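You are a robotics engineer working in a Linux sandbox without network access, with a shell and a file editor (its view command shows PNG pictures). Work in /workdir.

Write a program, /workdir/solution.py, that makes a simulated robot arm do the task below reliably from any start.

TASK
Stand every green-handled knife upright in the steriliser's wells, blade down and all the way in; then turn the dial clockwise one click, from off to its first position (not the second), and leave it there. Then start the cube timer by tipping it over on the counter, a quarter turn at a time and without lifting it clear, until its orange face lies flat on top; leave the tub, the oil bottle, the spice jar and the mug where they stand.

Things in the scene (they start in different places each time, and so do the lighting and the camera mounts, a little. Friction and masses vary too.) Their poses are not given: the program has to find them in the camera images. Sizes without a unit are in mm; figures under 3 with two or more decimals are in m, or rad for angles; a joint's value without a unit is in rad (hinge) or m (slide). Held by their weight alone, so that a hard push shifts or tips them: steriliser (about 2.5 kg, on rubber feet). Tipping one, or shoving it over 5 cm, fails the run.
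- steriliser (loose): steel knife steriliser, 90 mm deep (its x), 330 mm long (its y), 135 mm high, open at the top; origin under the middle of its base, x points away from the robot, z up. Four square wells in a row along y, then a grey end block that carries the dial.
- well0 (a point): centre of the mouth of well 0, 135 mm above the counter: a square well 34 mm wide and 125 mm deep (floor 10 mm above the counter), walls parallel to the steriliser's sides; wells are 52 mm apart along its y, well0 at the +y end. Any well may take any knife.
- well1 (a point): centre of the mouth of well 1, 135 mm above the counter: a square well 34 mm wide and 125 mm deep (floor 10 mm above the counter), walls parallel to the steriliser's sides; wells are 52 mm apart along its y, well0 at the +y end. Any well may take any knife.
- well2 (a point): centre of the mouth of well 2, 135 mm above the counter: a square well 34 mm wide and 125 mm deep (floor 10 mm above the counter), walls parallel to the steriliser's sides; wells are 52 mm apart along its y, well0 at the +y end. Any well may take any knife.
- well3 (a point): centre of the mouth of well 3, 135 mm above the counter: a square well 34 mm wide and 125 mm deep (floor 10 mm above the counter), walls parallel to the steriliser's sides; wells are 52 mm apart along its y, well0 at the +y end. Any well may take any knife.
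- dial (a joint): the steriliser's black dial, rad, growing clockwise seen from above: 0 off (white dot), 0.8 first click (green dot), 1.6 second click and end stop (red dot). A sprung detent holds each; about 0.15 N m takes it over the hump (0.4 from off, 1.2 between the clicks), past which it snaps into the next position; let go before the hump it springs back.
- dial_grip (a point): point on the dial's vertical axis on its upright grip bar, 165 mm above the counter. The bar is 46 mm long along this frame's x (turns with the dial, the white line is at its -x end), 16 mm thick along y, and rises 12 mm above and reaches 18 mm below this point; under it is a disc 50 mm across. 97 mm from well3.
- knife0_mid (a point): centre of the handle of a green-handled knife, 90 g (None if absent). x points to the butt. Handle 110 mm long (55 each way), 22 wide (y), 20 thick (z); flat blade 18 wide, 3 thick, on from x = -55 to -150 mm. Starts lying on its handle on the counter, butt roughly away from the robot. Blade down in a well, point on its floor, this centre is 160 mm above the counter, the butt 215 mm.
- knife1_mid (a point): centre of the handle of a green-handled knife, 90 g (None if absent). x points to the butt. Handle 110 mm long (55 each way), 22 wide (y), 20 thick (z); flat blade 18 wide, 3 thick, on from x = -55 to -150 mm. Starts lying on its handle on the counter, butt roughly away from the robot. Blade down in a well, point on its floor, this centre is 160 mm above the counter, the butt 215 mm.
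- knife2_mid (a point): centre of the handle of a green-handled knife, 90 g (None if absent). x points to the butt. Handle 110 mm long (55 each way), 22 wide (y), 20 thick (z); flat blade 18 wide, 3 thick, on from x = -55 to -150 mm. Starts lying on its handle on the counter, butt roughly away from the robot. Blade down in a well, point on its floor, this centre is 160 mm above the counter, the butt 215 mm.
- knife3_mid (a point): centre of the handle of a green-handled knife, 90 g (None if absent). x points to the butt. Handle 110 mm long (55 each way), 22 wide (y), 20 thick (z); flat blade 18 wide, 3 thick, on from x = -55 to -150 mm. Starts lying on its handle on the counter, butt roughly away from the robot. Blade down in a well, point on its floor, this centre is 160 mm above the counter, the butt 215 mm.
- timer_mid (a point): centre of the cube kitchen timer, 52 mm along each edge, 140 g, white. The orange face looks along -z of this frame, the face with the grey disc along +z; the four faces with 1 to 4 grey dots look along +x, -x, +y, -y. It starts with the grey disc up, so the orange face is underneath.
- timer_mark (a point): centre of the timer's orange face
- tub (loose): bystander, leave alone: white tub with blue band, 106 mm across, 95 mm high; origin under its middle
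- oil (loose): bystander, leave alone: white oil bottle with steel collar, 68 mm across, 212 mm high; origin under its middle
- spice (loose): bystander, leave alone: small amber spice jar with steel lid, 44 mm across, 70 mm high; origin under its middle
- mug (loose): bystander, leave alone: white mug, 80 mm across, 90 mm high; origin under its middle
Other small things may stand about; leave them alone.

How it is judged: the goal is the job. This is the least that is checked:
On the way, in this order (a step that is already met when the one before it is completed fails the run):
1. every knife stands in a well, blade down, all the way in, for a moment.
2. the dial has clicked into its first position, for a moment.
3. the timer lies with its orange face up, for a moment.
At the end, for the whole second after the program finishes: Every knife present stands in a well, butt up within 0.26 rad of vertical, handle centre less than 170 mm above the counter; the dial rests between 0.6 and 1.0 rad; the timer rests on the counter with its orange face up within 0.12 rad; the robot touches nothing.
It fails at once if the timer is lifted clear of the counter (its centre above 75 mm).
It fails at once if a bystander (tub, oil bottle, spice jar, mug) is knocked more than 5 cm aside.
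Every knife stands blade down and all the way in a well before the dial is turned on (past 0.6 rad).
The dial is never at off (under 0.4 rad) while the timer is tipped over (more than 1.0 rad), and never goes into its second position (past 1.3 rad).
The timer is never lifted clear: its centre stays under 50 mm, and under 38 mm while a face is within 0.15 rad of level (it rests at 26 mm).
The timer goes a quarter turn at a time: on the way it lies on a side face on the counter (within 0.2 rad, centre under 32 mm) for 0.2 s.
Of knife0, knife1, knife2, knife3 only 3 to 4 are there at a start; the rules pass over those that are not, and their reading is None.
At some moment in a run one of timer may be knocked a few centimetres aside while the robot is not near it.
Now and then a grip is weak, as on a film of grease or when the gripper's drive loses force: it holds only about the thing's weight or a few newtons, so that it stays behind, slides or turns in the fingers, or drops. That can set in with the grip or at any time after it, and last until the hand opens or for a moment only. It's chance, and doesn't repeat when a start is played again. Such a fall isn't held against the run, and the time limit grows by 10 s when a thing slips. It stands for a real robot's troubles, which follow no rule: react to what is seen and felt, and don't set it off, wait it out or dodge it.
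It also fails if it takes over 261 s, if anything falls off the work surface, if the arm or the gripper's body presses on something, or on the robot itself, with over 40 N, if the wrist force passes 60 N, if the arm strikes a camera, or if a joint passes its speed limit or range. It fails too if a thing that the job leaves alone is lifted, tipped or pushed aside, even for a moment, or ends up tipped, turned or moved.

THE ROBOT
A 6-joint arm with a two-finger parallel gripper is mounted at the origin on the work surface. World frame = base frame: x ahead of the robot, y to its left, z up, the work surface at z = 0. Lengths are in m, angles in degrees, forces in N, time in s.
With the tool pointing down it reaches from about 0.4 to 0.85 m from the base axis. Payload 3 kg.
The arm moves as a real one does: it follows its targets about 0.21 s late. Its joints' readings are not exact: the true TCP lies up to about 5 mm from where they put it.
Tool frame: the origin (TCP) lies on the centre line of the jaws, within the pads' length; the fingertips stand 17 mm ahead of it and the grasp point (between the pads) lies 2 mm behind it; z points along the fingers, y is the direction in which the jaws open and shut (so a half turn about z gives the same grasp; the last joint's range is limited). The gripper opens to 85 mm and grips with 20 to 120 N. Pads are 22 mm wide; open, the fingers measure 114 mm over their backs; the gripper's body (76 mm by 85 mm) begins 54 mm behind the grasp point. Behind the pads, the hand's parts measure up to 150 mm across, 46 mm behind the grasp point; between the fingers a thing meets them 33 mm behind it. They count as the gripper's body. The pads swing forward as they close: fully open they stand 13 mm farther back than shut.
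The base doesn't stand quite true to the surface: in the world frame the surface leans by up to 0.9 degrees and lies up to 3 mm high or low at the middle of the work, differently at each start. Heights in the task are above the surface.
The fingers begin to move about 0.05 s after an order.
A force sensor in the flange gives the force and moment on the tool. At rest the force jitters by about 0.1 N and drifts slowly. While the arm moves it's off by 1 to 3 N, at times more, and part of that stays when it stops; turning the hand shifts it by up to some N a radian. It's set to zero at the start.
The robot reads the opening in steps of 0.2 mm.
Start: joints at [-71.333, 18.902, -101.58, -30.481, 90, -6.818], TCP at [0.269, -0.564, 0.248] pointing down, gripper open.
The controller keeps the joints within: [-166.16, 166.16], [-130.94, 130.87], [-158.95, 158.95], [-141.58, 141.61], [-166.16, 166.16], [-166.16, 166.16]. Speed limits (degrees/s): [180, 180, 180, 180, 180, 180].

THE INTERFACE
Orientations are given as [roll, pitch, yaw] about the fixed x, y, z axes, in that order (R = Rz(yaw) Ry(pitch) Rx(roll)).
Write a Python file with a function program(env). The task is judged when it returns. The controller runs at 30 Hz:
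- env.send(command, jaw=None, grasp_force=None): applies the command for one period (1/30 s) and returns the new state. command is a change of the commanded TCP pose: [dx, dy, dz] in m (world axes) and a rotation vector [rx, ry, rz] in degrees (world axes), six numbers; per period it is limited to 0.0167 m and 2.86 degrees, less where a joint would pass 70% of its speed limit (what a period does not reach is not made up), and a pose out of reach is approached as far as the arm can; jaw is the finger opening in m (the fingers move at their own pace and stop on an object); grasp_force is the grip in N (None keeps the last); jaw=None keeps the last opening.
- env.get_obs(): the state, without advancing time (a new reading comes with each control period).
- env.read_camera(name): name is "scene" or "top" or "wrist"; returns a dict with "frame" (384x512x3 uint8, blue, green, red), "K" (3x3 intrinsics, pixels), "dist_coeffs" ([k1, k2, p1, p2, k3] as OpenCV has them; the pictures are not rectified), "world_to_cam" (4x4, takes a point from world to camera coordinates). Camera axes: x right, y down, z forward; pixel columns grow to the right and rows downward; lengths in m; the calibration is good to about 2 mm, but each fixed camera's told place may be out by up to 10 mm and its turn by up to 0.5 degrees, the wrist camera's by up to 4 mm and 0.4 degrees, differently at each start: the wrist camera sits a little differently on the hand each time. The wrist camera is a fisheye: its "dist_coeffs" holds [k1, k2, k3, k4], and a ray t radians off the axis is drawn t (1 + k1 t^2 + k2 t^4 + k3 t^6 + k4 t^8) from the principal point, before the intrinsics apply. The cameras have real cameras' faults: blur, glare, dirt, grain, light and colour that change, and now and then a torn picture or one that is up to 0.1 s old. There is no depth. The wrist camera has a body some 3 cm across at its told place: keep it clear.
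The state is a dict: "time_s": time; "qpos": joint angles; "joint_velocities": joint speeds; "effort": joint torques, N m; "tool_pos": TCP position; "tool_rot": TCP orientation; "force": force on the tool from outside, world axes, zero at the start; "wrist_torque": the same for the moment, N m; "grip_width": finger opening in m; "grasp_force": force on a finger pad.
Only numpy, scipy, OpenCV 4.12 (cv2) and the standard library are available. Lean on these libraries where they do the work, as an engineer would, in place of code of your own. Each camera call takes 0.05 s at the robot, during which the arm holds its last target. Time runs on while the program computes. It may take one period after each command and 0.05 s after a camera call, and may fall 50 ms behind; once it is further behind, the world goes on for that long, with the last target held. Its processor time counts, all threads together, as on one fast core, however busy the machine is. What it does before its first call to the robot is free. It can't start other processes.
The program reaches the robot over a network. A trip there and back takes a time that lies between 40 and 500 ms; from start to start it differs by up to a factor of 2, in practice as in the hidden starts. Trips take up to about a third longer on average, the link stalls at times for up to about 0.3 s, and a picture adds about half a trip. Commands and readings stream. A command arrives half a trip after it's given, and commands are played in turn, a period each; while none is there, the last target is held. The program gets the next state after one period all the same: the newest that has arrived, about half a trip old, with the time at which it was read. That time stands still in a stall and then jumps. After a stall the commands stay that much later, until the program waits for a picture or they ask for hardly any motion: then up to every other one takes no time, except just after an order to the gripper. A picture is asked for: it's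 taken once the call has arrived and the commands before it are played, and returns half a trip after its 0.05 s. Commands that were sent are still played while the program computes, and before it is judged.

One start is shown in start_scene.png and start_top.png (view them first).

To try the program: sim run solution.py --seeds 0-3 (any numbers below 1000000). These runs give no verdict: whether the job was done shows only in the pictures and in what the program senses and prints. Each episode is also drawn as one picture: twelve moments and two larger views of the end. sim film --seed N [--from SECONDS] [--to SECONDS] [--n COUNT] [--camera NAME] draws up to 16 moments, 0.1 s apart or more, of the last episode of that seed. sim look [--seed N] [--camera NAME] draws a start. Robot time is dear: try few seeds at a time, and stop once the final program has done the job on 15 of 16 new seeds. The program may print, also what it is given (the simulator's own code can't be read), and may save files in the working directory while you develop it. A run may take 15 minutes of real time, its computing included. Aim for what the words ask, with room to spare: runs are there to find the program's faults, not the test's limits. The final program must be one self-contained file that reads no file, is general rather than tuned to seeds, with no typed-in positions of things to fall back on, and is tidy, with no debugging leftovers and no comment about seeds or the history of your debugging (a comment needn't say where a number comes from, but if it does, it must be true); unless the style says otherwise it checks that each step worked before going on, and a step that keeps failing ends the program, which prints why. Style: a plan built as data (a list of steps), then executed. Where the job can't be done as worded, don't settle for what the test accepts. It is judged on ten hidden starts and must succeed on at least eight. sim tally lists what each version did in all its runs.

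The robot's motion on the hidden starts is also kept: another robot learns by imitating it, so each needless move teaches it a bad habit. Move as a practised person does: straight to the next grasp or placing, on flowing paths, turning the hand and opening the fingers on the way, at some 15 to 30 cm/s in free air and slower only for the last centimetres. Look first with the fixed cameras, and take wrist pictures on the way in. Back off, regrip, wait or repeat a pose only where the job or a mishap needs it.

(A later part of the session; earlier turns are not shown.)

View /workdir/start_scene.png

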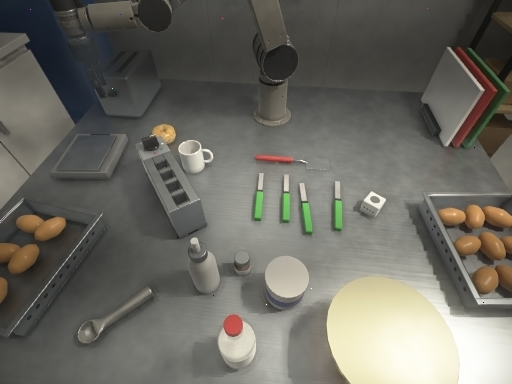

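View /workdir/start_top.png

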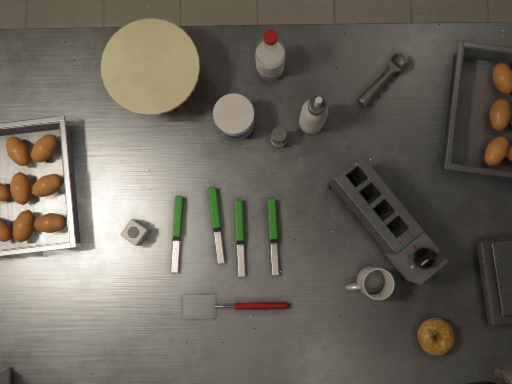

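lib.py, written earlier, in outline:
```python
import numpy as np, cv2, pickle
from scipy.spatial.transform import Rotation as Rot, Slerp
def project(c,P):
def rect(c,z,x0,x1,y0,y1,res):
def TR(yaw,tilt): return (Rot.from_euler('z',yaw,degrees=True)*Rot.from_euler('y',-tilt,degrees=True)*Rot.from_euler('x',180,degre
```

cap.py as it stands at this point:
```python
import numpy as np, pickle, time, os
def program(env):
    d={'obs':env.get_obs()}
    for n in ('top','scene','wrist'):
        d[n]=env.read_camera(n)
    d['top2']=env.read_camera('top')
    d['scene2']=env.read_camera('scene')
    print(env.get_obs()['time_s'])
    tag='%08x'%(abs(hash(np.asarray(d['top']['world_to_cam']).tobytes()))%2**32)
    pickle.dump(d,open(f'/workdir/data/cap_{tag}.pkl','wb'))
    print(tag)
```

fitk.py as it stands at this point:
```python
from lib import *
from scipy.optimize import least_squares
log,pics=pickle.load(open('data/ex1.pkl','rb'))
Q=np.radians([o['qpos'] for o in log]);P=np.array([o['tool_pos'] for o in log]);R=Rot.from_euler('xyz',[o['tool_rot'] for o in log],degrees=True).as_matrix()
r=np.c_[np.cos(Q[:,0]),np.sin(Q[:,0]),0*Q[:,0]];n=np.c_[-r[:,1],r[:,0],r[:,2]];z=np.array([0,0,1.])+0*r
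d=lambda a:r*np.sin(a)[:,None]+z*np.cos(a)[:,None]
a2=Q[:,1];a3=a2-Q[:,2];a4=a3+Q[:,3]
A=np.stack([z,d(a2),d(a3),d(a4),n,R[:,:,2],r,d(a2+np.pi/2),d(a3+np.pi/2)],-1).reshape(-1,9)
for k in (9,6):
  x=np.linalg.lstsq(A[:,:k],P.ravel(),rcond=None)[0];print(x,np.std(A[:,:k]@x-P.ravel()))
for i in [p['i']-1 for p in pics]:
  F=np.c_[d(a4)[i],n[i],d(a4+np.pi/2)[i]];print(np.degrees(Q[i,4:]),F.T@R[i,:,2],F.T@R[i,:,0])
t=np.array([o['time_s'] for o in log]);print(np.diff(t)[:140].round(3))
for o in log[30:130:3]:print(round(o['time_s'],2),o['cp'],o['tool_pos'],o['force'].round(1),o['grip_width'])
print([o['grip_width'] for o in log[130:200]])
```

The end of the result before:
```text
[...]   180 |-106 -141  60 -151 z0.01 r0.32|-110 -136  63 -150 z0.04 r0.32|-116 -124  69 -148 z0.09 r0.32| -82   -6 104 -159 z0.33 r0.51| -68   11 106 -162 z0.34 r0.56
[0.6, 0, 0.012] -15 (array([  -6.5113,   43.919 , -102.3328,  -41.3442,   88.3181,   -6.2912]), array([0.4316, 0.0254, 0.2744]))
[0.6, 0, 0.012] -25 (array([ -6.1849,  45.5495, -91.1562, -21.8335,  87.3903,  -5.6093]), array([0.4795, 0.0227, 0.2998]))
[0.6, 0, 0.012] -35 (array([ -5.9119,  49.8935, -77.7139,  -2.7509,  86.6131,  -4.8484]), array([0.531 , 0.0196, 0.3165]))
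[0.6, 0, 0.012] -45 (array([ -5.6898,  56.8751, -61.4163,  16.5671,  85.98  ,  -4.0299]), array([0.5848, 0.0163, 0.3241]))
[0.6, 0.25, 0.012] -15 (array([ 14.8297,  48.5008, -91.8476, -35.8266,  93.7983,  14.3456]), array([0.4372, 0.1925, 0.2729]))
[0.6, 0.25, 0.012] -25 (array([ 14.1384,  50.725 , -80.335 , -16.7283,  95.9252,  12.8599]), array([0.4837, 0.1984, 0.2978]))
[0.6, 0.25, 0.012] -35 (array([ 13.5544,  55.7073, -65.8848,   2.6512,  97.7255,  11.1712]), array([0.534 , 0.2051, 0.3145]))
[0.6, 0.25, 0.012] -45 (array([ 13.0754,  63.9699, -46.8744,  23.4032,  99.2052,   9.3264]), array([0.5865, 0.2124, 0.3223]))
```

```bash
cd /workdir; sed -i "/top2\|scene2\|time_s/d" cap.py; sim run cap.py --seeds 4-31 > cap.log; python3 - <<'E'
import re,os
t=open('cap.log').read()
for s,tag in re.findall(r'seed (\d+): ran.*?printed:\s+(\w{8})',t,re.S): os.rename(f'data/cap_{tag}.pkl',f'data/s{s}.pkl')
from lib import *
import glob
W=np.array([cv2.imread(f).max(2) for f in glob.glob('look/wrist_*.png')]).astype(np.float32)
m=np.log(W+6).mean(0);m=(m-m.min())/(m.max()-m.min())*255
I=cv2.cvtColor(cv2.resize(m[220:,60:500],None,fx=4,fy=4,interpolation=cv2.INTER_CUBIC).clip(0,255).astype(np.uint8),8)
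d=pickle.load(open('data/s0.pkl','rb'));o=d['obs'];R=Rot.from_euler('xyz',o['tool_rot'],degrees=True)
print(R.inv().apply(np.linalg.inv(d['wrist']['world_to_cam'])[:3,3]-o['tool_pos']))
P=np.array([[x,y,z] for x in(-.011,.011) for y in(-.0427,.0427) for z in (.004,-.0335)])
for u,v in project(d['wrist'],R.apply(P)+o['tool_pos']): cv2.circle(I,(int((u-60+.5)*4),int((v-220+.5)*4)),3,(0,0,255),-1)
for u in range(60,500,20): cv2.putText(I,str(u),((u-60)*4,12),0,.4,(0,255,255));cv2.line(I,((u-60)*4+2,0),((u-60)*4+2,20),(0,255,255))
log,pics=pickle.load(open('data/ex1.pkl','rb'))
J=cv2.resize((255*(pics[7]['wrist']['frame'][220:,60:500]/255)**.5).astype(np.uint8),None,fx=4,fy=4,interpolation=cv2.INTER_CUBIC)
cv2.imwrite('m.png',np.vstack([I,J]))
for s in range(0,32,4):
  d=pickle.load(open(f'data/s{s}.pkl','rb'));o=d['obs'];R=Rot.from_euler('xyz',o['tool_rot'],degrees=True)
  print(R.inv().apply(np.linalg.inv(d['wrist']['world_to_cam'])[:3,3]-o['tool_pos']),d['wrist']['K'][0],d['top']['K'][0],d['scene']['K'][0])
I=[pickle.load(open(f'data/s{s}.pkl','rb'))['scene']['frame'][90:330,90:430] for s in range(4,28)]
cv2.imwrite('m_scene.png',np.vstack([np.hstack(I[k*6:k*6+6]) for k in range(4)]))
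E
```

View /workdir/m.png

View /workdir/m_scene.png

```text
[ 0.0707 -0.0109 -0.1243]
[ 0.0707 -0.0109 -0.1243] [239.9552   0.     252.5688] [482.7733   0.     269.9   ] [278.9333   0.     255.7667]
[ 0.0707 -0.0109 -0.1243] [239.9552   0.     252.5688] [482.7733   0.     269.9   ] [278.9333   0.     255.7667]
[ 0.0707 -0.0109 -0.1243] [239.9552   0.     252.5688] [482.7733   0.     269.9   ] [278.9333   0.     255.7667]
[ 0.0707 -0.0109 -0.1243] [239.9552   0.     252.5688] [482.7733   0.     269.9   ] [278.9333   0.     255.7667]
[ 0.0707 -0.0109 -0.1243] [239.9552   0.     252.5688] [482.7733   0.     269.9   ] [278.9333   0.     255.7667]
[ 0.0707 -0.0109 -0.1243] [239.9552   0.     252.5688] [482.7733   0.     269.9   ] [278.9333   0.     255.7667]
[ 0.0707 -0.0109 -0.1243] [239.9552   0.     252.5688] [482.7733   0.     269.9   ] [278.9333   0.     255.7667]
[ 0.0707 -0.0109 -0.1243] [239.9552   0.     252.5688] [482.7733   0.     269.9   ] [278.9333   0.     255.7667]
```

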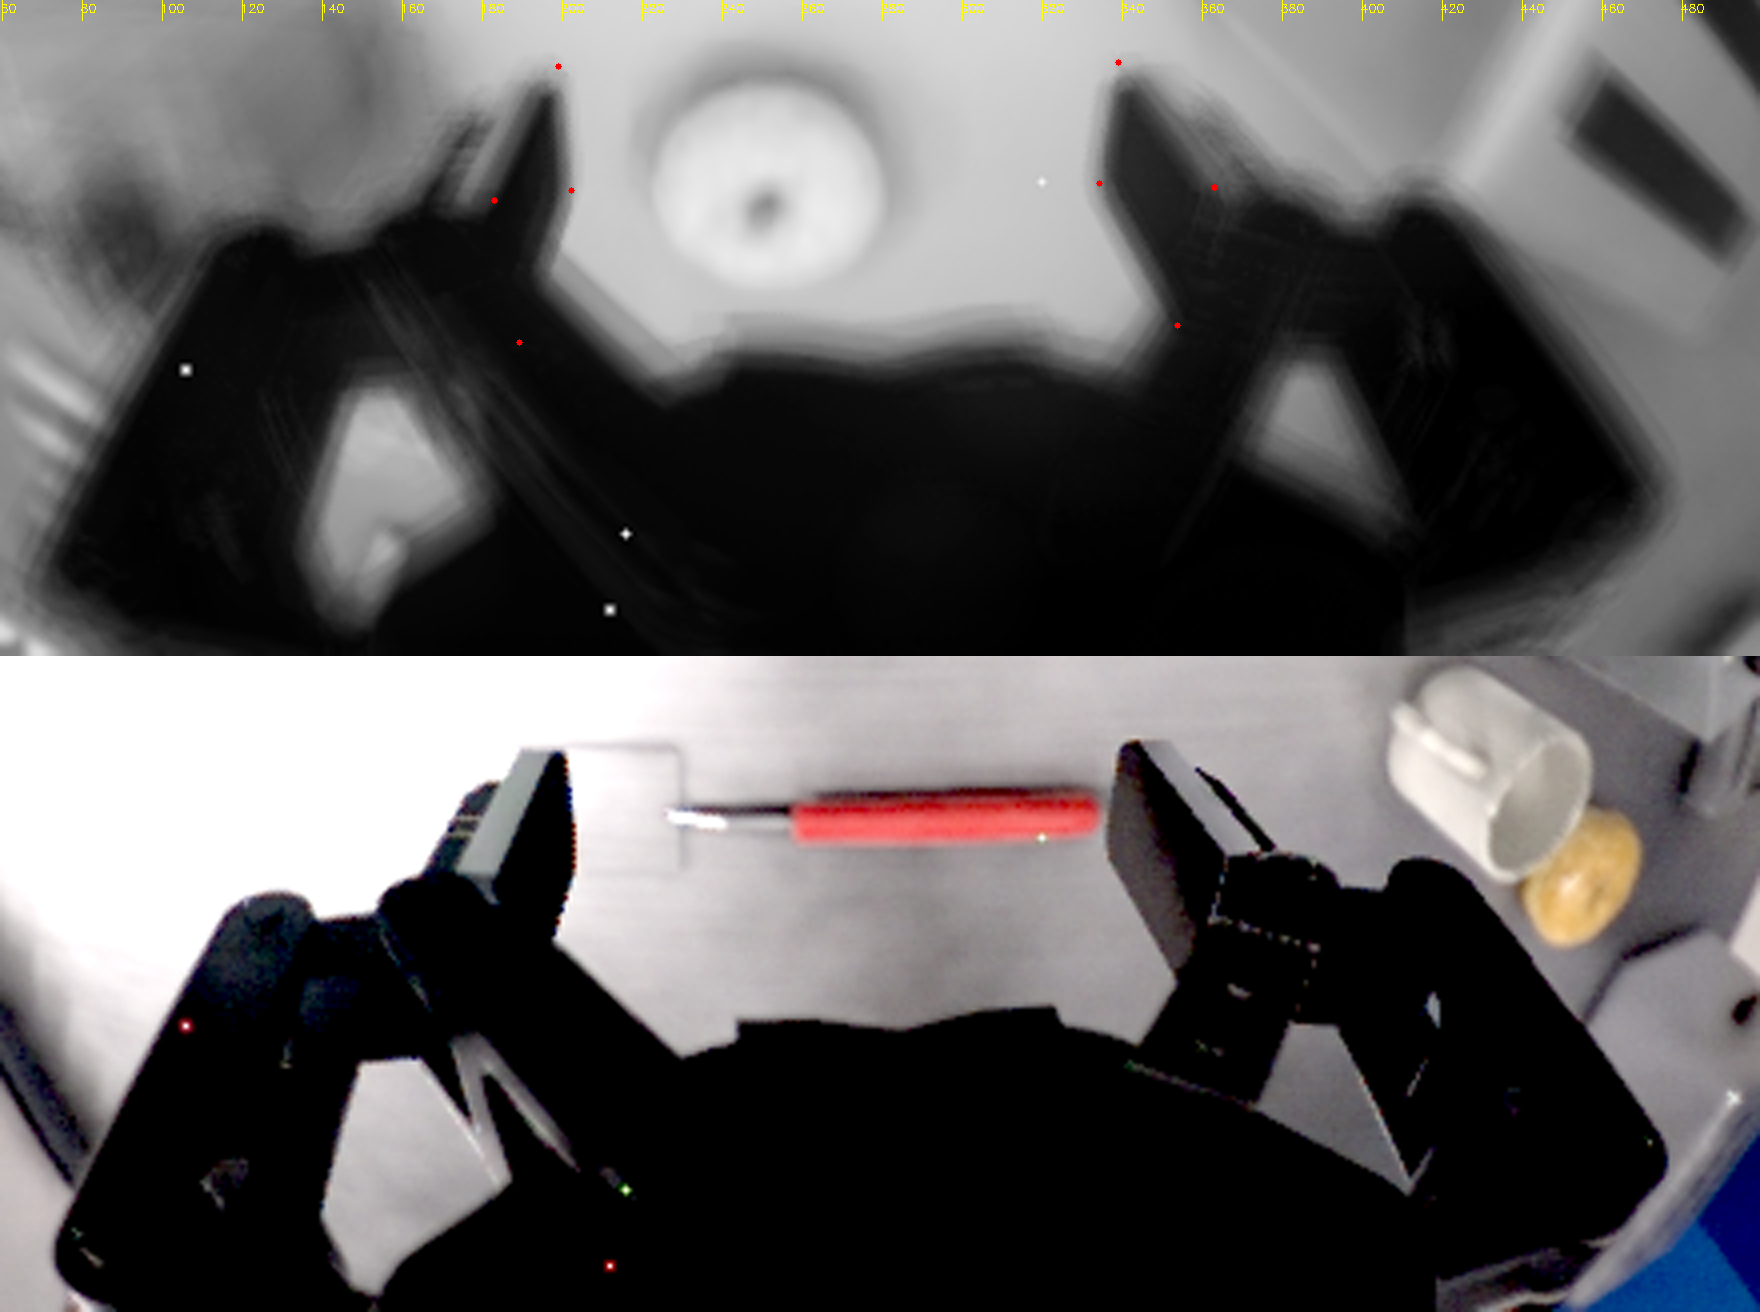

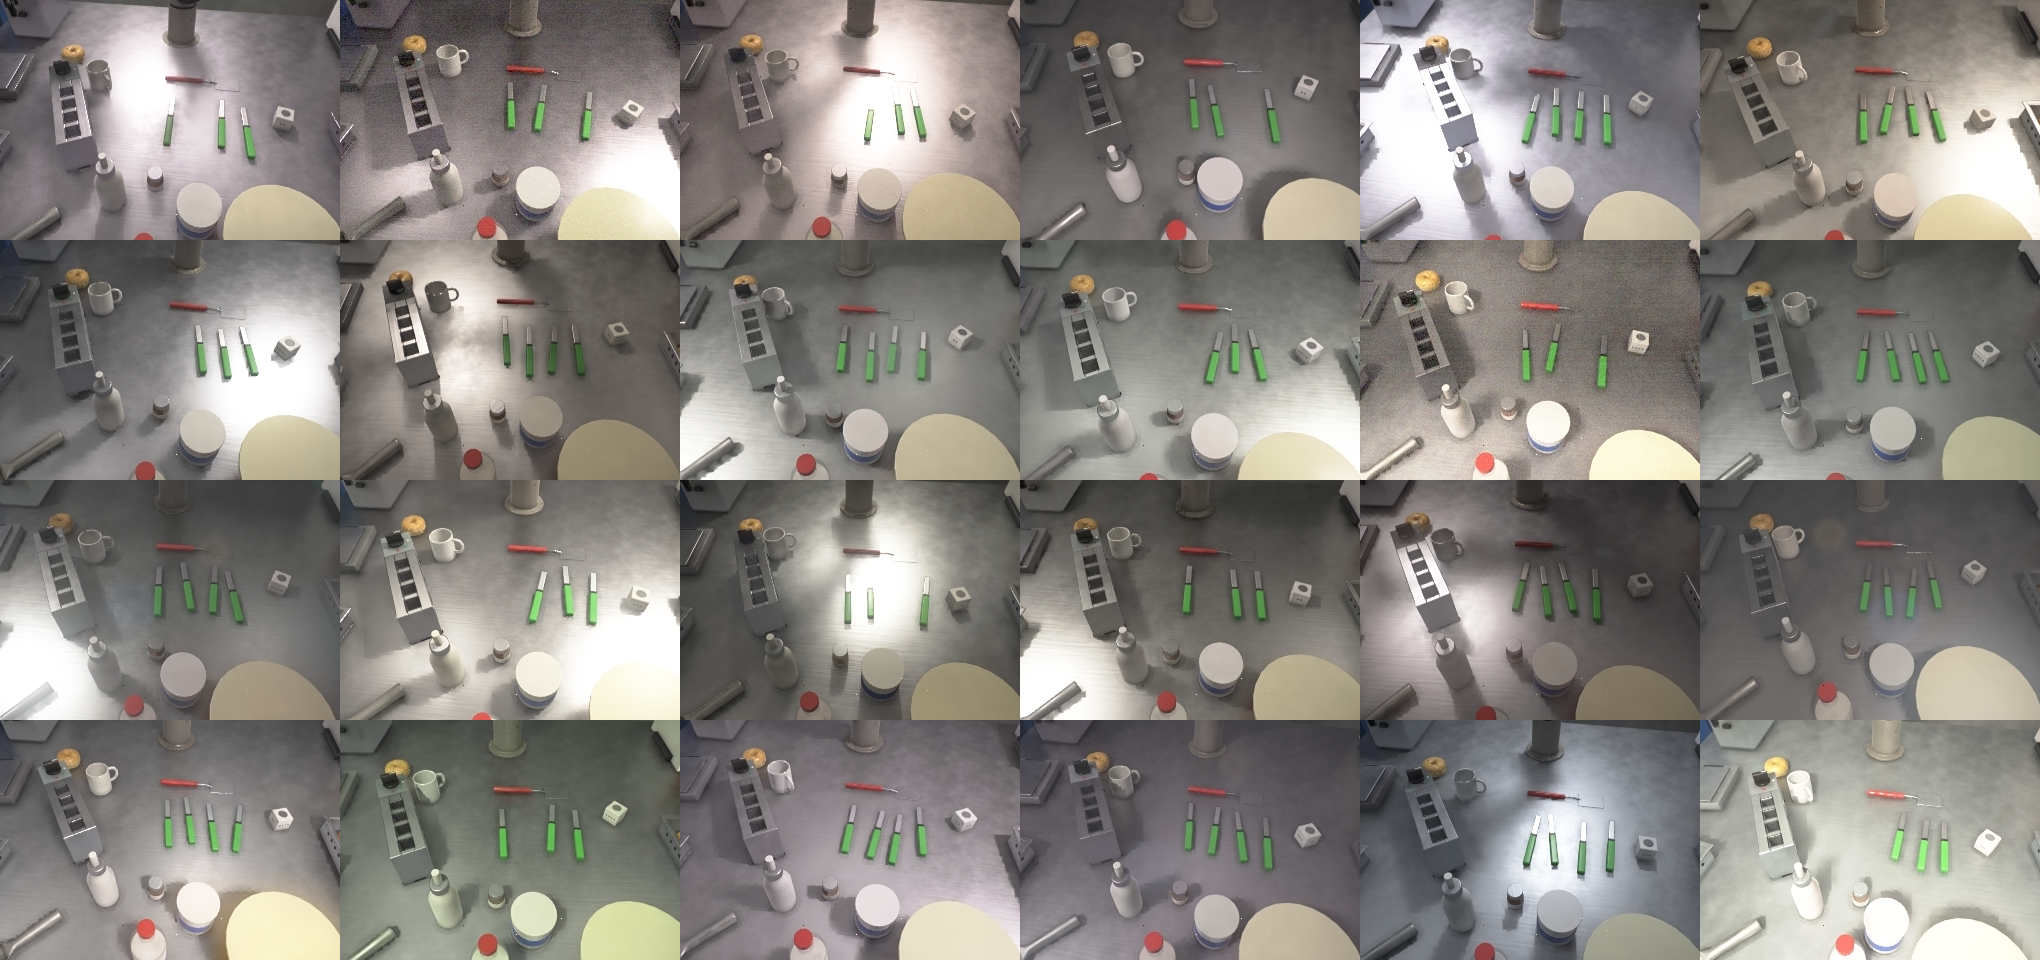

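```bash
cd /workdir; mkdir -p parts; cat > parts/a.py <<'E'
"""Stand the knives in the steriliser, switch it on, and tip the cube timer over.

Poses are 4x4 matrices; lengths are in m and angles in degrees unless said otherwise.
"""
from dataclasses import dataclass
from functools import cached_property
from itertools import product

import cv2
import numpy as np
from scipy.ndimage import convolve1d
from scipy.optimize import least_squares
from scipy.spatial.transform import Rotation, Slerp

cv2.setNumThreads(1)

DT = 1 / 30
X, Y, Z = np.eye(3)

# Steriliser, in its own frame.
STERILISER_HALF = np.array([0.045, 0.165, 0.0675])
RIM, WELL_DEPTH, WELL_HALF = 0.135, 0.125, 0.017
WELL_Y = 0.140 - 0.052 * np.arange(4)
DIAL_Y, DIAL_TOP, DIAL_CLICK = WELL_Y[3] - 0.097, 0.177, np.degrees(0.8)
# Knife, from the middle of its handle.
HANDLE_HALF = np.array([0.055, 0.011, 0.010])
TIP = 0.150
# Timer.
CUBE_HALF, DISC_RADIUS = 0.026, 0.015
# Bystanders: radius, height, and the circles (radius, height) they are recognised by.
BYSTANDERS = {
    "tub": (0.053, 0.095, [(0.053, 0.095)]),
    "mug": (0.040, 0.090, [(0.040, 0.090)]),
    "oil bottle": (0.034, 0.212, [(0.034, 0.120), (0.020, 0.170)]),
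    "spice jar": (0.022, 0.070, [(0.021, 0.070)]),
}


class Failure(Exception):
    """A step did not work."""


# ---------------------------------------------------------------- geometry

def shift(x=0.0, y=0.0, z=0.0):
    pose = np.eye(4)
    pose[:3, 3] = x, y, z
    return pose


def turn(axis, angle):
    pose = np.eye(4)
    pose[:3, :3] = cv2.Rodrigues(axis * np.radians(angle))[0]
    return pose


def apply(pose, points):
    return np.asarray(points) @ pose[:3, :3].T + pose[:3, 3]


def unit(v):
    return v / (np.linalg.norm(v, axis=-1, keepdims=True) + 1e-12)


def heading(v):
    return np.degrees(np.arctan2(v[1], v[0]))


def angle_between(a, b):
    return np.degrees(np.arccos(np.clip(unit(a) @ unit(b), -1, 1)))


def flat_pose(point, yaw):
    return shift(*point) @ turn(Z, yaw)


def lean(tilt):
    """The tool pointing down, then swung by tilt towards +x, which is its camera's side."""
    return turn(Y, -tilt) @ turn(X, 180)


inv = np.linalg.inv


# ---------------------------------------------------------------- pictures

class View:
    """A picture with its calibration; `pose` is the camera's pose in the world."""

    def __init__(self, shot):
        self.frame = cv2.medianBlur(shot["frame"], 3) // 2 + shot["frame"] // 2
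        self.K = np.array(shot["K"], float)
        self.dist = np.array(shot["dist_coeffs"], float)
        self.pose = inv(shot["world_to_cam"])
        self.lens = cv2.fisheye if len(self.dist) == 4 else cv2

    def project(self, points):
        local = apply(inv(self.pose), points).reshape(-1, 1, 3)
        local[..., 2] = np.maximum(local[..., 2], 1e-3)
        return self.lens.projectPoints(local, np.zeros(3), np.zeros(3), self.K, self.dist)[0][:, 0]

    def rays(self, pixels):
        flat = self.lens.undistortPoints(np.array(pixels, float).reshape(-1, 1, 2), self.K, self.dist)
        return unit(np.insert(flat[:, 0], 2, 1, axis=1)) @ self.pose[:3, :3].T

    def rectify(self, image, plane, half, step):
        """The image laid on the xy plane of a pose, `half` cells each way; columns run along x."""
        local = inv(self.pose) @ plane @ shift(-half[0] * step, -half[1] * step)
        to_ray = local[:3, [0, 1, 3]] * [step, step, 1]
        maps = self.lens.initUndistortRectifyMap(self.K, self.dist, inv(to_ray), np.eye(3),
                                                 (2 * half[0] + 1, 2 * half[1] + 1), cv2.CV_32FC1)
        return cv2.remap(image, *maps, cv2.INTER_LINEAR, borderMode=cv2.BORDER_REPLICATE)

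    def at(self, image, points):
        return sample(image, self.project(points)[None])[0]

    @cached_property
    def tone(self):
        """Brightness, compressed so that edges in shadow count too."""
        return np.sqrt(self.frame.mean(axis=2, dtype=np.float32) + 4)

    @cached_property
    def balanced(self):
        """Blue, green and red with the light's tint removed, taking the scene as mostly grey."""
        some = self.frame[::4, ::4].reshape(-1, 3).astype(np.float32) + 1
        lit = some[(some.min(axis=1) > 12) & (some.max(axis=1) < 245)]
        tint = np.median(lit / lit.mean(axis=1, keepdims=True), axis=0) if len(lit) else 1
        return cv2.split(cv2.GaussianBlur(self.frame.astype(np.float32), (0, 0), 0.7) / tint)

    @cached_property
    def green(self):
        """About 0 on grey things and 10 on a knife handle."""
        b, g, r = self.balanced
        return np.clip(25 * (g - np.maximum(b, r)) / (g + 40), 0, 12)

    @cached_property
    def orange(self):
        b, g, r = self.balanced
        return ((r - b > 0.25 * r + 8) & (r >= g)).astype(np.float32)


def sample(image, pixels):
    return cv2.remap(image, pixels.astype(np.float32), None, cv2.INTER_LINEAR,
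                     borderMode=cv2.BORDER_REPLICATE)


# ---------------------------------------------------------------- edge models
# An outline is an array with a row for each point on an edge: position (3), direction of
# the edge (3), direction across it (3), and +1 / -1 / 0 where the image grows brighter /
# darker / either in that direction.

def edge(a, b, across, polarity, spacing=0.004):
    a, b = np.array(a, float), np.array(b, float)
    count = max(2, round(np.linalg.norm(b - a) / spacing))
    points = np.linspace(a, b, count + 2)[1:-1]
    return np.c_[points, np.tile([*unit(b - a), *across, polarity], (count, 1))]


def rectangle(centre, half_x, half_y, polarity, spacing=0.004):
    sides = [(s * half_x * X, half_y * Y) for s in (1, -1)] + [(s * half_y * Y, half_x * X) for s in (1, -1)]
    return np.vstack([edge(centre + out - along, centre + out + along, unit(out), polarity, spacing)
                      for out, along in sides])


def circle(centre, radius, polarity, count=32):
    angles = np.arange(count) * 2 * np.pi / count
    out = np.c_[np.cos(angles), np.sin(angles), np.zeros(count)]
    return np.c_[centre + radius * out, np.cross(Z, out), out, np.full(count, polarity)]


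def box_edges(half, eye, polarity, creases=False):
    """The silhouette of a box seen from `eye`, and on request the edges between seen faces."""
    rows, axes = [], np.eye(3)
    for k, si, sj in product(range(3), (1, -1), (1, -1)):
        i, j = (k + 1) % 3, (k + 2) % 3
        seen = int(si * eye[i] > half[i]) + int(sj * eye[j] > half[j])
        if seen == 1 or (seen == 2 and creases):
            out = si * axes[i] + sj * axes[j]
            rows.append(edge((out - axes[k]) * half, (out + axes[k]) * half, unit(out), polarity))
    return np.vstack(rows)


def moved(pose, outline):
    rotation = pose[:3, :3].T
    return np.c_[apply(pose, outline[:, :3]), outline[:, 3:6] @ rotation,
                 outline[:, 6:9] @ rotation, outline[:, 9]]


def plane_scores(view, outline, centre, half, step, yaws):
    """How well a level outline matches at each yaw and each cell of a grid about `centre`."""
    pad = int(np.linalg.norm(outline[:, :2], axis=1).max() / step) + 3
    plane = shift(*centre) @ shift(z=outline[0, 2])
    flat = view.rectify(view.tone, plane, (half[0] + pad, half[1] + pad), step)
    flat = cv2.GaussianBlur(flat, (0, 0), 0.6)
    gx, gy = (cv2.Sobel(flat, cv2.CV_32F, *order, scale=1 / 8) for order in ((1, 0), (0, 1)))
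    size = np.hypot(gx, gy) + 1e-6
    features = np.dstack([gx, gy, (gx * gx - gy * gy) / size, 2 * gx * gy / size]) / (size + 0.25)[..., None]
    rows, columns = 2 * half[1] + 1, 2 * half[0] + 1
    layers = cv2.split(features)
    scores = np.zeros((len(yaws), rows, columns), np.float32)
    for score, yaw in zip(scores, yaws):
        for x, y, *_, nx, ny, _, polarity in moved(turn(Z, yaw), outline).tolist():
            u, v = pad + round(x / step), pad + round(y / step)
            weights = (polarity * nx, polarity * ny) if polarity else (nx * nx - ny * ny, 2 * nx * ny)
            for layer, weight in zip(layers[:2] if polarity else layers[2:], weights):
                score += weight * layer[v:v + rows, u:u + columns]
    return scores / len(outline)


def best_cell(scores, centre, step, yaws):
    k, row, column = np.unravel_index(scores.argmax(), scores.shape)
    offset = step * np.array([column - scores.shape[2] // 2, row - scores.shape[1] // 2, 0])
    return flat_pose(centre + offset, yaws[k]), float(scores.max())


def search(view, outline, centre, reach, step, yaws):
    """The best level pose of an outline within `reach` (x, y) of `centre`, and its score."""
    half = [round(r / step) for r in reach]
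    return best_cell(plane_scores(view, outline, centre, half, step, yaws), centre, step, yaws)


def edge_profiles(view, image, outline, offsets):
    """Pixels and normals of an outline, and the slope of the image at offsets across it."""
    pixels = view.project(outline[:, :3])
    along = unit(view.project(outline[:, :3] + 1e-3 * outline[:, 3:6]) - pixels)
    across = view.project(outline[:, :3] + 1e-3 * outline[:, 6:9]) - pixels
    normals = along[:, ::-1] * [1, -1]
    normals *= np.where((normals * across).sum(axis=1) < 0, -1, 1)[:, None]
    line = pixels[:, None] + offsets[:, None] * normals[:, None]
    slope = sum(sign * sample(image, line + (sign * normals + side * along)[:, None])
                for sign in (1, -1) for side in (-1, 0, 1)) / 6
    return pixels, normals, np.where(outline[:, 9:] == 0, np.abs(slope), slope * outline[:, 9:])


def edge_score(view, image, outline):
    slope = edge_profiles(view, image, outline, np.array([-0.7, 0.0, 0.7]))[2].max(axis=1)
    return float(np.mean(slope / (np.abs(slope) + 0.3)))


def fit_edges(sources, pose_of, spread, reaches):
    """Fit pose_of(parameters) to the edges near its outline.

    sources: (view, image, function from the eye in the model's frame to an outline).
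    spread: how far each parameter is expected to lie from zero.
    reaches: the search distance of each round, in pixels.
    Returns the pose and the share of the outline that lies on an edge.
    """
    values = np.zeros(len(spread) + 1)       # the last one is how far blur moves light over dark
    scale = np.append(spread, 0.7)

    def misses(values):
        pose = pose_of((values * scale)[:-1])
        return np.concatenate([((view.project(apply(pose, outline[:, :3])) - found) * normals).sum(axis=1)
                               + values[-1] * scale[-1] * outline[:, 9]
                               for view, outline, found, normals in matches])

    for reach in reaches:
        pose = pose_of((values * scale)[:-1])
        offsets = np.arange(-reach, reach + 0.1, 0.25)
        matches, strengths = [], []
        for view, image, outline_from in sources:
            outline = outline_from(apply(inv(pose), view.pose[:3, 3]))
            pixels, normals, slope = edge_profiles(view, image, moved(pose, outline), offsets)
            peak = offsets[(slope * np.exp(-0.5 * (offsets / reach) ** 2)).argmax(axis=1)]
            near = np.maximum(slope, 0) * (np.abs(offsets - peak[:, None]) <= 1.25)
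            centre = (near ** 2 @ offsets) / ((near ** 2).sum(axis=1) + 1e-9)
            matches.append((view, outline, pixels + centre[:, None] * normals, normals))
            strengths.append(near.max(axis=1))
        strength = np.concatenate(strengths)
        for softness in (reach, reach / 3, reach / 5):
            weight = strength / (strength + 0.3) / np.hypot(1, misses(values) / max(softness, 0.6))
            values = least_squares(lambda v: np.append(weight * misses(v), v), values,
                                   method="lm", max_nfev=2).x
    return pose_of((values * scale)[:-1]), float(np.mean((np.abs(misses(values)) < 1.2) & (strength > 0.15)))


# ---------------------------------------------------------------- finding things

REACH_CENTRE, REACH = np.array([0.5, 0.0, 0.0]), (0.36, 0.6)     # the counter ahead of the arm

WELLS = np.vstack([rectangle(np.array([0, y, RIM]), WELL_HALF, WELL_HALF, 1) for y in WELL_Y])
STERILISER_TOP = rectangle(RIM * Z, *STERILISER_HALF[:2], 0, spacing=0.012)
DIAL_DISC = circle(np.array([0, DIAL_Y, RIM]), 0.025, 1)
CUBE_TOP = rectangle(CUBE_HALF * Z, CUBE_HALF, CUBE_HALF, 0, spacing=0.006)
CUBE_DISC = circle(CUBE_HALF * Z, DISC_RADIUS, 1)

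#HAND#


def fit_mount(views, told):
    """The wrist camera's pose on the hand, from the outline of the open gripper in its pictures."""
    corners = np.array(HAND_EDGES).reshape(-1, 2, 3) / 1000
    outline = np.vstack([edge(a, b, unit(np.cross(b - a, a - told[:3, 3])), 1, 0.002) for a, b in corners])
    for view in views:
        view.pose = told
    hand, share = fit_edges([(view, np.log(view.tone) * 5, lambda eye: outline) for view in views],
                            lambda p: shift(*p), [0.003] * 3, (11, 6, 3, 2))
    return (inv(hand) @ told if share > 0.2 else told), share


def find_steriliser(view, near=None):
    if near is None:
        rough, _ = search(view, np.vstack([WELLS[1::3], DIAL_DISC[::2]]), REACH_CENTRE, REACH,
                          0.005, np.arange(-180, 180, 4))
    else:
        rough = near
    start, _ = search(view, np.vstack([WELLS[::2], STERILISER_TOP[::2]]), rough[:3, 3], (0.034, 0.034),
                      0.002, heading(rough[:, 0]) + np.arange(-4, 5))
    pose, share = fit_edges([(view, view.tone, lambda eye: np.vstack([WELLS, STERILISER_TOP]))],
                            lambda p: start @ flat_pose(p[:3], p[3]),
                            [0.01, 0.01, 0.008 if view.lens is cv2.fisheye else 1e-4, 3], (4, 3, 2))
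    return pose, share


def find_bystanders(views, taken):
    """Upright cylinders (x, y, radius, height); `taken` lists circles (x, y, radius) to pass over."""
    step, found = 0.003, []
    half = [round(r / step) for r in REACH]
    gx, gy = np.meshgrid(*(REACH_CENTRE[k] + step * np.arange(-half[k], half[k] + 1) for k in (0, 1)))
    for radius, height, rings in BYSTANDERS.values():
        score = sum(cv2.dilate(plane_scores(view, circle(z * Z, r, 0), REACH_CENTRE, half, step, [0])[0],
                               np.ones((3, 3))) for view in views for r, z in rings)
        score = cv2.blur(score, (3, 3))
        for x, y, r, *_ in taken + found:
            score[np.hypot(gx - x, gy - y) < r + radius - 0.008] = 0
        pose, sc = best_cell(score[None], REACH_CENTRE, step, [0])
        found.append((*pose[:2, 3], radius, height))
    return found
E
cat > t_mount.py <<'E'
exec(open('parts/a.py').read())
import pickle
np.set_printoptions(precision=2,suppress=True,linewidth=160)
def tool(o):
    T=shift(*o['tool_pos']);T[:3,:3]=Rotation.from_euler('xyz',o['tool_rot'],degrees=True).as_matrix();return T
D=[pickle.load(open(f'data/s{s}.pkl','rb')) for s in range(32)]
v=View(D[0]['wrist']);told=inv(tool(D[0]['obs']))@v.pose;print(told.tolist())
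segs=[((65,1225,0,.0135),(215,925,0,.0135)),((320,919,0,.0135),(375,913,0,.0135)),((523,749,0,.011),(560,749,0,.011)),((567,765,2,.004),(575,865,2,.004)),((574,872,0,-.011),(555,935,0,-.011)),
((560,945,0,-.0175),(678,1054,0,-.0175)),((742,1021,0,.03),(820,1020,0,.03)),((830,1021,0,.03),(895,1030,0,.03)),((910,1029,0,.03),(980,1011,0,.03)),((985,1010,0,.03),(1052,1007,0,.03)),
((1142,1042,0,-.0175),(1175,988,0,-.0175)),((1172,975,0,-.011),(1110,860,0,-.011)),((1108,852,2,.004),(1118,752,2,.004)),((1128,741,0,.011),(1168,741,0,.011)),((1340,886,0,.0135),(1385,889,0,.0135)),((1465,890,0,.0135),(1655,1130,0,.0135))]
off=np.zeros(3)
for it in range(3):
  v.pose=shift(*off)@told;HAND_EDGES=[]
  for s in segs:
    row=[]
    for u,w,ax,val in s:
      r=v.rays([[u/4+59.625,(w-656)/4+219.625]])[0];e=v.pose[:3,3];row+=list(1000*(e+r*(val-e[ax])/r[ax]))
    HAND_EDGES.append(row)
  res=[]
  for d in D:
    m,s=fit_mount([View(d['wrist'])],told);res.append([*(m-told)[:3,3]*1e3,s])
  res=np.array(res);g=res[:,3]>.5;print(res[g].mean(0),res[g].std(0));off-=res[g,:3].mean(0)/1e3
print(np.array(HAND_EDGES).round(1).tolist(),off)
for s in range(32):
  r=res[s]
  if s>=4:
    m,sh=fit_mount([View(dict(D[s]['wrist'],frame=cv2.imread(f'look/wrist_{s}.png')))],told);print(s,r,(m-told)[:3,3]*1e3,sh)
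  else: print(s,r)
E
python3 t_mount.py
cat > t_top.py <<'E'
exec(open('parts/a.py').read())
import pickle,time
np.set_printoptions(precision=3,suppress=True,linewidth=200)
for s in range(32):
  d=pickle.load(open(f'data/s{s}.pkl','rb'));top,sc=View(d['top']),View(d['scene'])
  t=time.time();P,a=find_steriliser(top);t1=time.time();Q,b=find_steriliser(sc,P)
  sc.pose=shift(*(P-Q)[:3,3])@sc.pose
  step=.003;half=[120,200];yaws=np.arange(0,90,10);t2=time.time()
  S=sum(np.array([cv2.dilate(x,np.ones((k,k))) for x in plane_scores(v,np.vstack([CUBE_TOP[::2],CUBE_DISC[::2]]),REACH_CENTRE+.026*Z,half,step,yaws)]) for v,k in((top,1),(sc,7)))
  C,c=best_cell(S,REACH_CENTRE,step,yaws);t3=time.time()
  M=S.max(0);i,j=np.unravel_index(M.argmax(),M.shape);M[i-10:i+10,j-10:j+10]=0
  B=find_bystanders([top,sc],[(*apply(P,[0,y,0])[:2],.045) for y in(-.12,-.06,0,.06,.12)]+[(*C[:2,3],.03)])
  print(s,P[:2,3],'%.1f %.2f'%(heading(P[:,0]),a),(P-Q)[:2,3],'%.2f'%b,C[:2,3],'%d %.2f %.2f'%(heading(C[:,0]),c,M.max()),np.array(B)[:,:2].ravel(),'%.2f %.2f %.2f'%(t1-t,t3-t2,time.time()-t3))
E
python3 t_top.py
```

```text
[[0.000593975785357004, -0.960208527926828, -0.2792834225108237, 0.07066943270935022], [0.9999994307689511, 0.0003227915212680808, 0.0010169893838664654, -0.010891104351915827], [-0.0008863715583824089, -0.2792838676010964, 0.9602081730766683, -0.12429329126518746], [0.0, 0.0, 0.0, 1.0]]
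[-1.77  1.67  0.32  0.79] [1.6  1.45 1.73 0.11]
[-0.14 -0.06  0.19  0.79] [1.67 1.55 1.52 0.12]
[ 0.08  0.1  -0.03  0.8 ] [1.62 1.49 1.53 0.11]
[[13.5, -65.7, -96.2, 13.5, -71.7, -53.9], [13.5, -60.0, -50.1, 13.5, -54.2, -47.9], [11.0, -48.6, -2.1, 11.0, -43.1, -1.7], [5.4, -43.7, 4.0, -13.0, -44.1, 4.0], [-11.0, -43.1, -1.1, -11.0, -43.0, -17.7], [-17.5, -44.1, -11.8, -17.5, -24.4, -34.3], [30.0, -14.3, -78.8, 30.0, -9.4, -78.7], [30.0, -8.8, -78.8, 30.0, -4.7, -79.9], [30.0, -3.7, -79.9, 30.0, 1.0, -78.5], [30.0, 1.4, -78.4, 30.0, 5.9, -78.7], [-17.5, 37.0, -36.5, -17.5, 45.7, -26.2], [-11.0, 42.1, -30.5, -11.0, 42.3, -0.1], [-12.1, 43.4, 4.0, 6.7, 42.1, 4.0], [11.0, 41.4, -0.9, 11.0, 48.0, -1.6], [13.5, 52.4, -47.2, 13.5, 58.0, -49.3], [13.5, 69.0, -52.6, 13.5, 65.5, -95.7]] [ 0. -0. -0.]
0 [ 1.65 -1.68 -0.12  0.83]
1 [0.75 2.37 0.28 0.68]
2 [ 2.29 -0.49 -1.22  0.86]
3 [-0.86 -0.44  1.02  0.92]
4 [-1.2  -0.64 -2.41  0.79] [-1.19 -0.64 -2.42] 0.7857142857142857
5 [-3.19 -0.99 -0.19  0.65] [-3.17 -0.93 -0.48] 0.7222222222222222
6 [-0.9  -1.39  2.52  0.98] [-0.88 -1.38  2.48] 1.0
7 [-0.58  0.8   0.82  0.9 ] [-0.58  0.8   0.83] 0.9047619047619048
8 [0.3  1.68 0.31 0.77] [0.29 1.68 0.3 ] 0.7619047619047619
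9 [-0.17 -1.78  0.18  0.96] [-0.18 -1.78  0.19] 0.9603174603174603
10 [ 1.69  2.2  -1.61  0.88] [ 1.69  2.2  -1.6 ] 0.8809523809523809
11 [ 2.35 -1.08 -1.81  0.79] [ 2.38 -1.09 -1.83] 0.7936507936507936
12 [-1.49  0.26  0.12  0.69] [-1.47  0.19  0.39] 0.7777777777777778
13 [-0.19 -1.94  0.83  0.98] [-0.19 -1.94  0.82] 0.9841269841269841
14 [ 1.37 -1.28 -0.66  0.95] [ 1.37 -1.28 -0.65] 0.9523809523809523
15 [-1.16  3.31  1.85  0.72] [-1.14  3.3   1.83] 0.7063492063492064
16 [1.78 0.7  0.36 0.78] [1.72 0.71 0.4 ] 0.7777777777777778
17 [-2.81  0.95  2.47  0.83] [-2.8   0.95  2.46] 0.8492063492063492
18 [ 1.19 -0.61  2.81  0.65] [ 1.2 -0.6  2.8] 0.6507936507936508
19 [ 0.8   2.38 -1.03  0.52] [ 0.76  2.36 -1.01] 0.6111111111111112
20 [-1.03 -0.47  0.88  0.73] [-1.04 -0.47  0.89] 0.7301587301587301
21 [-1.87 -0.33  1.04  0.76] [-1.89 -0.31  1.05] 0.7380952380952381
22 [ 1.07 -0.94 -1.79  0.77] [ 1.06 -0.94 -1.77] 0.8015873015873016
23 [ 0.22 -0.3   2.5   0.78] [ 0.21 -0.3   2.5 ] 0.7777777777777778
24 [-2.92  2.45 -1.69  0.83] [-2.92  2.44 -1.68] 0.8174603174603174
25 [ 1.55  1.94 -0.86  0.73] [ 1.51  1.92 -0.86] 0.7301587301587301
26 [ 2.35  0.72 -0.08  0.87] [ 2.35  0.72 -0.08] 0.8650793650793651
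27 [-0.51 -2.58 -2.02  0.68] [-0.51 -2.57 -1.86] 0.7063492063492064
28 [-1.67  1.33 -1.17  0.82] [-1.64  1.36 -1.35] 0.8095238095238095
29 [ 1.43 -0.72  0.84  0.81] [ 1.41 -0.71  0.84] 0.8412698412698413
30 [ 2.38 -0.48 -3.2   0.86] [ 2.37 -0.48 -3.19] 0.8492063492063492
31 [-2.76 -2.86  1.17  0.5 ] [-2.78 -2.83  1.19] 0.5
0 [ 0.534 -0.313] -66.2 0.91 [0.008 0.004] 0.88 [0.485 0.363] 80 1.20 0.93 [ 0.788  0.099  0.32  -0.258  0.614  0.555  0.533  0.594] 0.18 0.05 0.07
1 [ 0.522 -0.273] -52.4 0.90 [-0.017  0.01 ] 0.81 [0.509 0.384] 10 1.47 0.91 [ 0.797  0.111  0.32  -0.246  0.602  0.549  0.782 -0.576] 0.15 0.05 0.08
2 [ 0.516 -0.31 ] -65.0 0.89 [ 0.005 -0.008] 0.91 [0.455 0.387] 70 1.47 1.08 [ 0.809  0.102  0.329 -0.288  0.692  0.549  0.671  0.6  ] 0.17 0.05 0.07
3 [ 0.499 -0.321] -57.8 0.90 [-0.007 -0.012] 0.87 [0.509 0.36 ] 10 1.48 0.84 [ 0.803  0.099  0.353 -0.285  0.779 -0.126  0.737 -0.009] 0.16 0.05 0.07
4 [ 0.546 -0.297] -65.1 0.92 [0.008 0.01 ] 0.96 [0.467 0.369] 70 1.51 1.00 [ 0.815  0.099  0.347 -0.27   0.785 -0.117  0.731 -0.015] 0.17 0.05 0.08
5 [ 0.541 -0.289] -62.1 0.89 [-0.007  0.007] 0.95 [0.488 0.381] 50 1.32 1.10 [ 0.797  0.087  0.32  -0.255  0.608  0.543  0.527  0.585] 0.17 0.06 0.09
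6 [ 0.53  -0.312] -60.3 0.92 [-0.001  0.002] 0.95 [0.494 0.363] 40 1.45 0.83 [ 0.794  0.105  0.356 -0.276  0.686  0.546  0.749  0.003] 0.16 0.06 0.08
7 [ 0.532 -0.29 ] -62.6 0.86 [ 0.004 -0.008] 0.85 [0.422 0.363] 59 1.56 0.92 [ 0.779  0.075  0.338 -0.261  0.71   0.534  0.743 -0.006] 0.17 0.06 0.09
8 [ 0.515 -0.29 ] -54.9 0.90 [-0.011 -0.005] 0.86 [0.422 0.345] 50 1.43 0.91 [ 0.785  0.075  0.338 -0.282  0.701  0.531  0.731  0.57 ] 0.17 0.06 0.08
9 [ 0.557 -0.305] -55.1 0.91 [0.012 0.002] 0.94 [0.521 0.387] 20 1.22 0.92 [ 0.806  0.108  0.35  -0.261  0.617  0.546  0.761  0.003] 0.17 0.05 0.08
10 [ 0.55 -0.31] -63.9 0.93 [-0.005 -0.004] 0.89 [0.47  0.363] 40 1.41 0.98 [ 0.812  0.096  0.341 -0.285  0.692  0.552  0.716  0.6  ] 0.16 0.06 0.08
11 [ 0.492 -0.3  ] -65.6 0.88 [-0.009  0.008] 0.93 [0.443 0.366] 20 1.48 1.02 [ 0.77   0.108  0.32  -0.249  0.677  0.543  0.329 -0.186] 0.16 0.05 0.07
12 [ 0.508 -0.275] -63.8 0.93 [-0.004  0.007] 0.90 [0.428 0.39 ] 40 1.43 0.97 [ 0.809  0.084  0.344 -0.255  0.77  -0.102  0.752  0.006] 0.15 0.06 0.08
13 [ 0.557 -0.281] -62.4 0.88 [0.014 0.005] 0.92 [0.506 0.396] 40 1.43 0.99 [ 0.821  0.099  0.35  -0.249  0.629  0.543  0.74   0.   ] 0.16 0.06 0.08
14 [ 0.554 -0.302] -57.2 0.90 [0.003 0.001] 0.93 [0.449 0.372] 80 1.57 0.98 [ 0.782  0.093  0.326 -0.261  0.785 -0.132  0.731  0.588] 0.17 0.05 0.08
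15 [ 0.538 -0.289] -65.3 0.89 [-0.003 -0.007] 0.82 [0.497 0.378] 29 1.45 1.04 [ 0.782  0.075  0.341 -0.249  0.782 -0.144  0.533  0.558] 0.16 0.06 0.08
16 [ 0.522 -0.313] -61.0 0.90 [-0.016 -0.018] 0.96 [0.452 0.369] 59 1.45 0.90 [ 0.803  0.066  0.353 -0.267  0.605  0.519  0.719  0.57 ] 0.16 0.06 0.08
17 [ 0.534 -0.309] -60.9 0.91 [-0.019  0.006] 0.95 [0.5   0.387] 80 1.21 1.07 [ 0.788  0.087  0.335 -0.264  0.596  0.552  0.779 -0.582] 0.18 0.06 0.08
18 [ 0.52  -0.288] -65.3 0.89 [-0.005 -0.002] 0.89 [0.515 0.354] 20 1.55 0.88 [ 0.794  0.108  0.326 -0.285  0.695  0.549  0.785 -0.588] 0.16 0.06 0.08
19 [ 0.529 -0.275] -65.0 0.94 [0.013 0.008] 0.94 [0.503 0.375] 70 1.57 0.99 [ 0.791  0.114  0.329 -0.246  0.797 -0.105  0.536  0.567] 0.16 0.06 0.08
20 [ 0.513 -0.313] -58.4 0.91 [ 0.006 -0.007] 0.90 [0.491 0.363] 20 1.22 0.92 [ 0.791  0.087  0.359 -0.288  0.701  0.528  0.614  0.558] 0.17 0.06 0.08
21 [ 0.554 -0.291] -64.6 0.92 [0.014 0.009] 0.89 [0.458 0.375] 40 1.44 0.88 [ 0.824  0.099  0.353 -0.285  0.731  0.555  0.749  0.6  ] 0.17 0.06 0.08
22 [ 0.513 -0.317] -56.7 0.85 [ 0.   -0.01] 0.88 [0.458 0.378] 20 1.52 0.78 [ 0.803  0.099  0.341 -0.267  0.77  -0.144  0.752 -0.009] 0.17 0.06 0.08
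23 [ 0.536 -0.301] -64.8 0.91 [ 0.007 -0.007] 0.87 [0.425 0.372] 40 1.44 1.01 [ 0.815  0.084  0.335 -0.282  0.791 -0.126  0.74   0.57 ] 0.17 0.06 0.08
24 [ 0.508 -0.296] -58.8 0.90 [-0.012  0.005] 0.94 [0.419 0.384] 29 1.42 0.86 [ 0.782  0.114  0.329 -0.267  0.605  0.549  0.731 -0.006] 0.17 0.06 0.09
25 [ 0.501 -0.323] -60.1 0.90 [-0.002 -0.001] 0.92 [0.464 0.363] 29 1.39 0.87 [ 0.8    0.096  0.335 -0.285  0.695  0.531  0.734 -0.003] 0.16 0.05 0.07
26 [ 0.513 -0.307] -56.2 0.93 [-0.021 -0.003] 0.93 [0.506 0.354] 0 1.48 0.87 [ 0.767  0.096  0.323 -0.252  0.785 -0.135  0.347 -0.192] 0.16 0.05 0.08
27 [ 0.544 -0.316] -61.2 0.89 [-0.002 -0.015] 0.85 [0.503 0.363] 50 1.36 0.93 [ 0.821  0.063  0.353 -0.291  0.782 -0.138  0.74   0.576] 0.16 0.05 0.08
28 [ 0.545 -0.279] -65.1 0.93 [ 0.004 -0.003] 0.78 [0.422 0.381] 20 1.38 0.99 [ 0.782  0.093  0.32  -0.255  0.707  0.546  0.731  0.009] 0.17 0.06 0.08
29 [ 0.501 -0.302] -61.7 0.89 [-0.002  0.006] 0.91 [0.518 0.363] 80 1.25 0.92 [ 0.785  0.093  0.329 -0.291  0.704  0.543  0.743 -0.003] 0.15 0.05 0.07
30 [ 0.502 -0.309] -57.4 0.94 [-0.011 -0.008] 0.95 [0.458 0.339] 59 1.43 0.95 [ 0.791  0.078  0.353 -0.261  0.695  0.525  0.725 -0.027] 0.15 0.05 0.07
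31 [ 0.558 -0.317] -59.7 0.87 [0.012 0.011] 0.92 [0.497 0.387] 50 1.52 0.98 [ 0.8    0.075  0.341 -0.273  0.698  0.552  0.356 -0.207] 0.16 0.05 0.08
```

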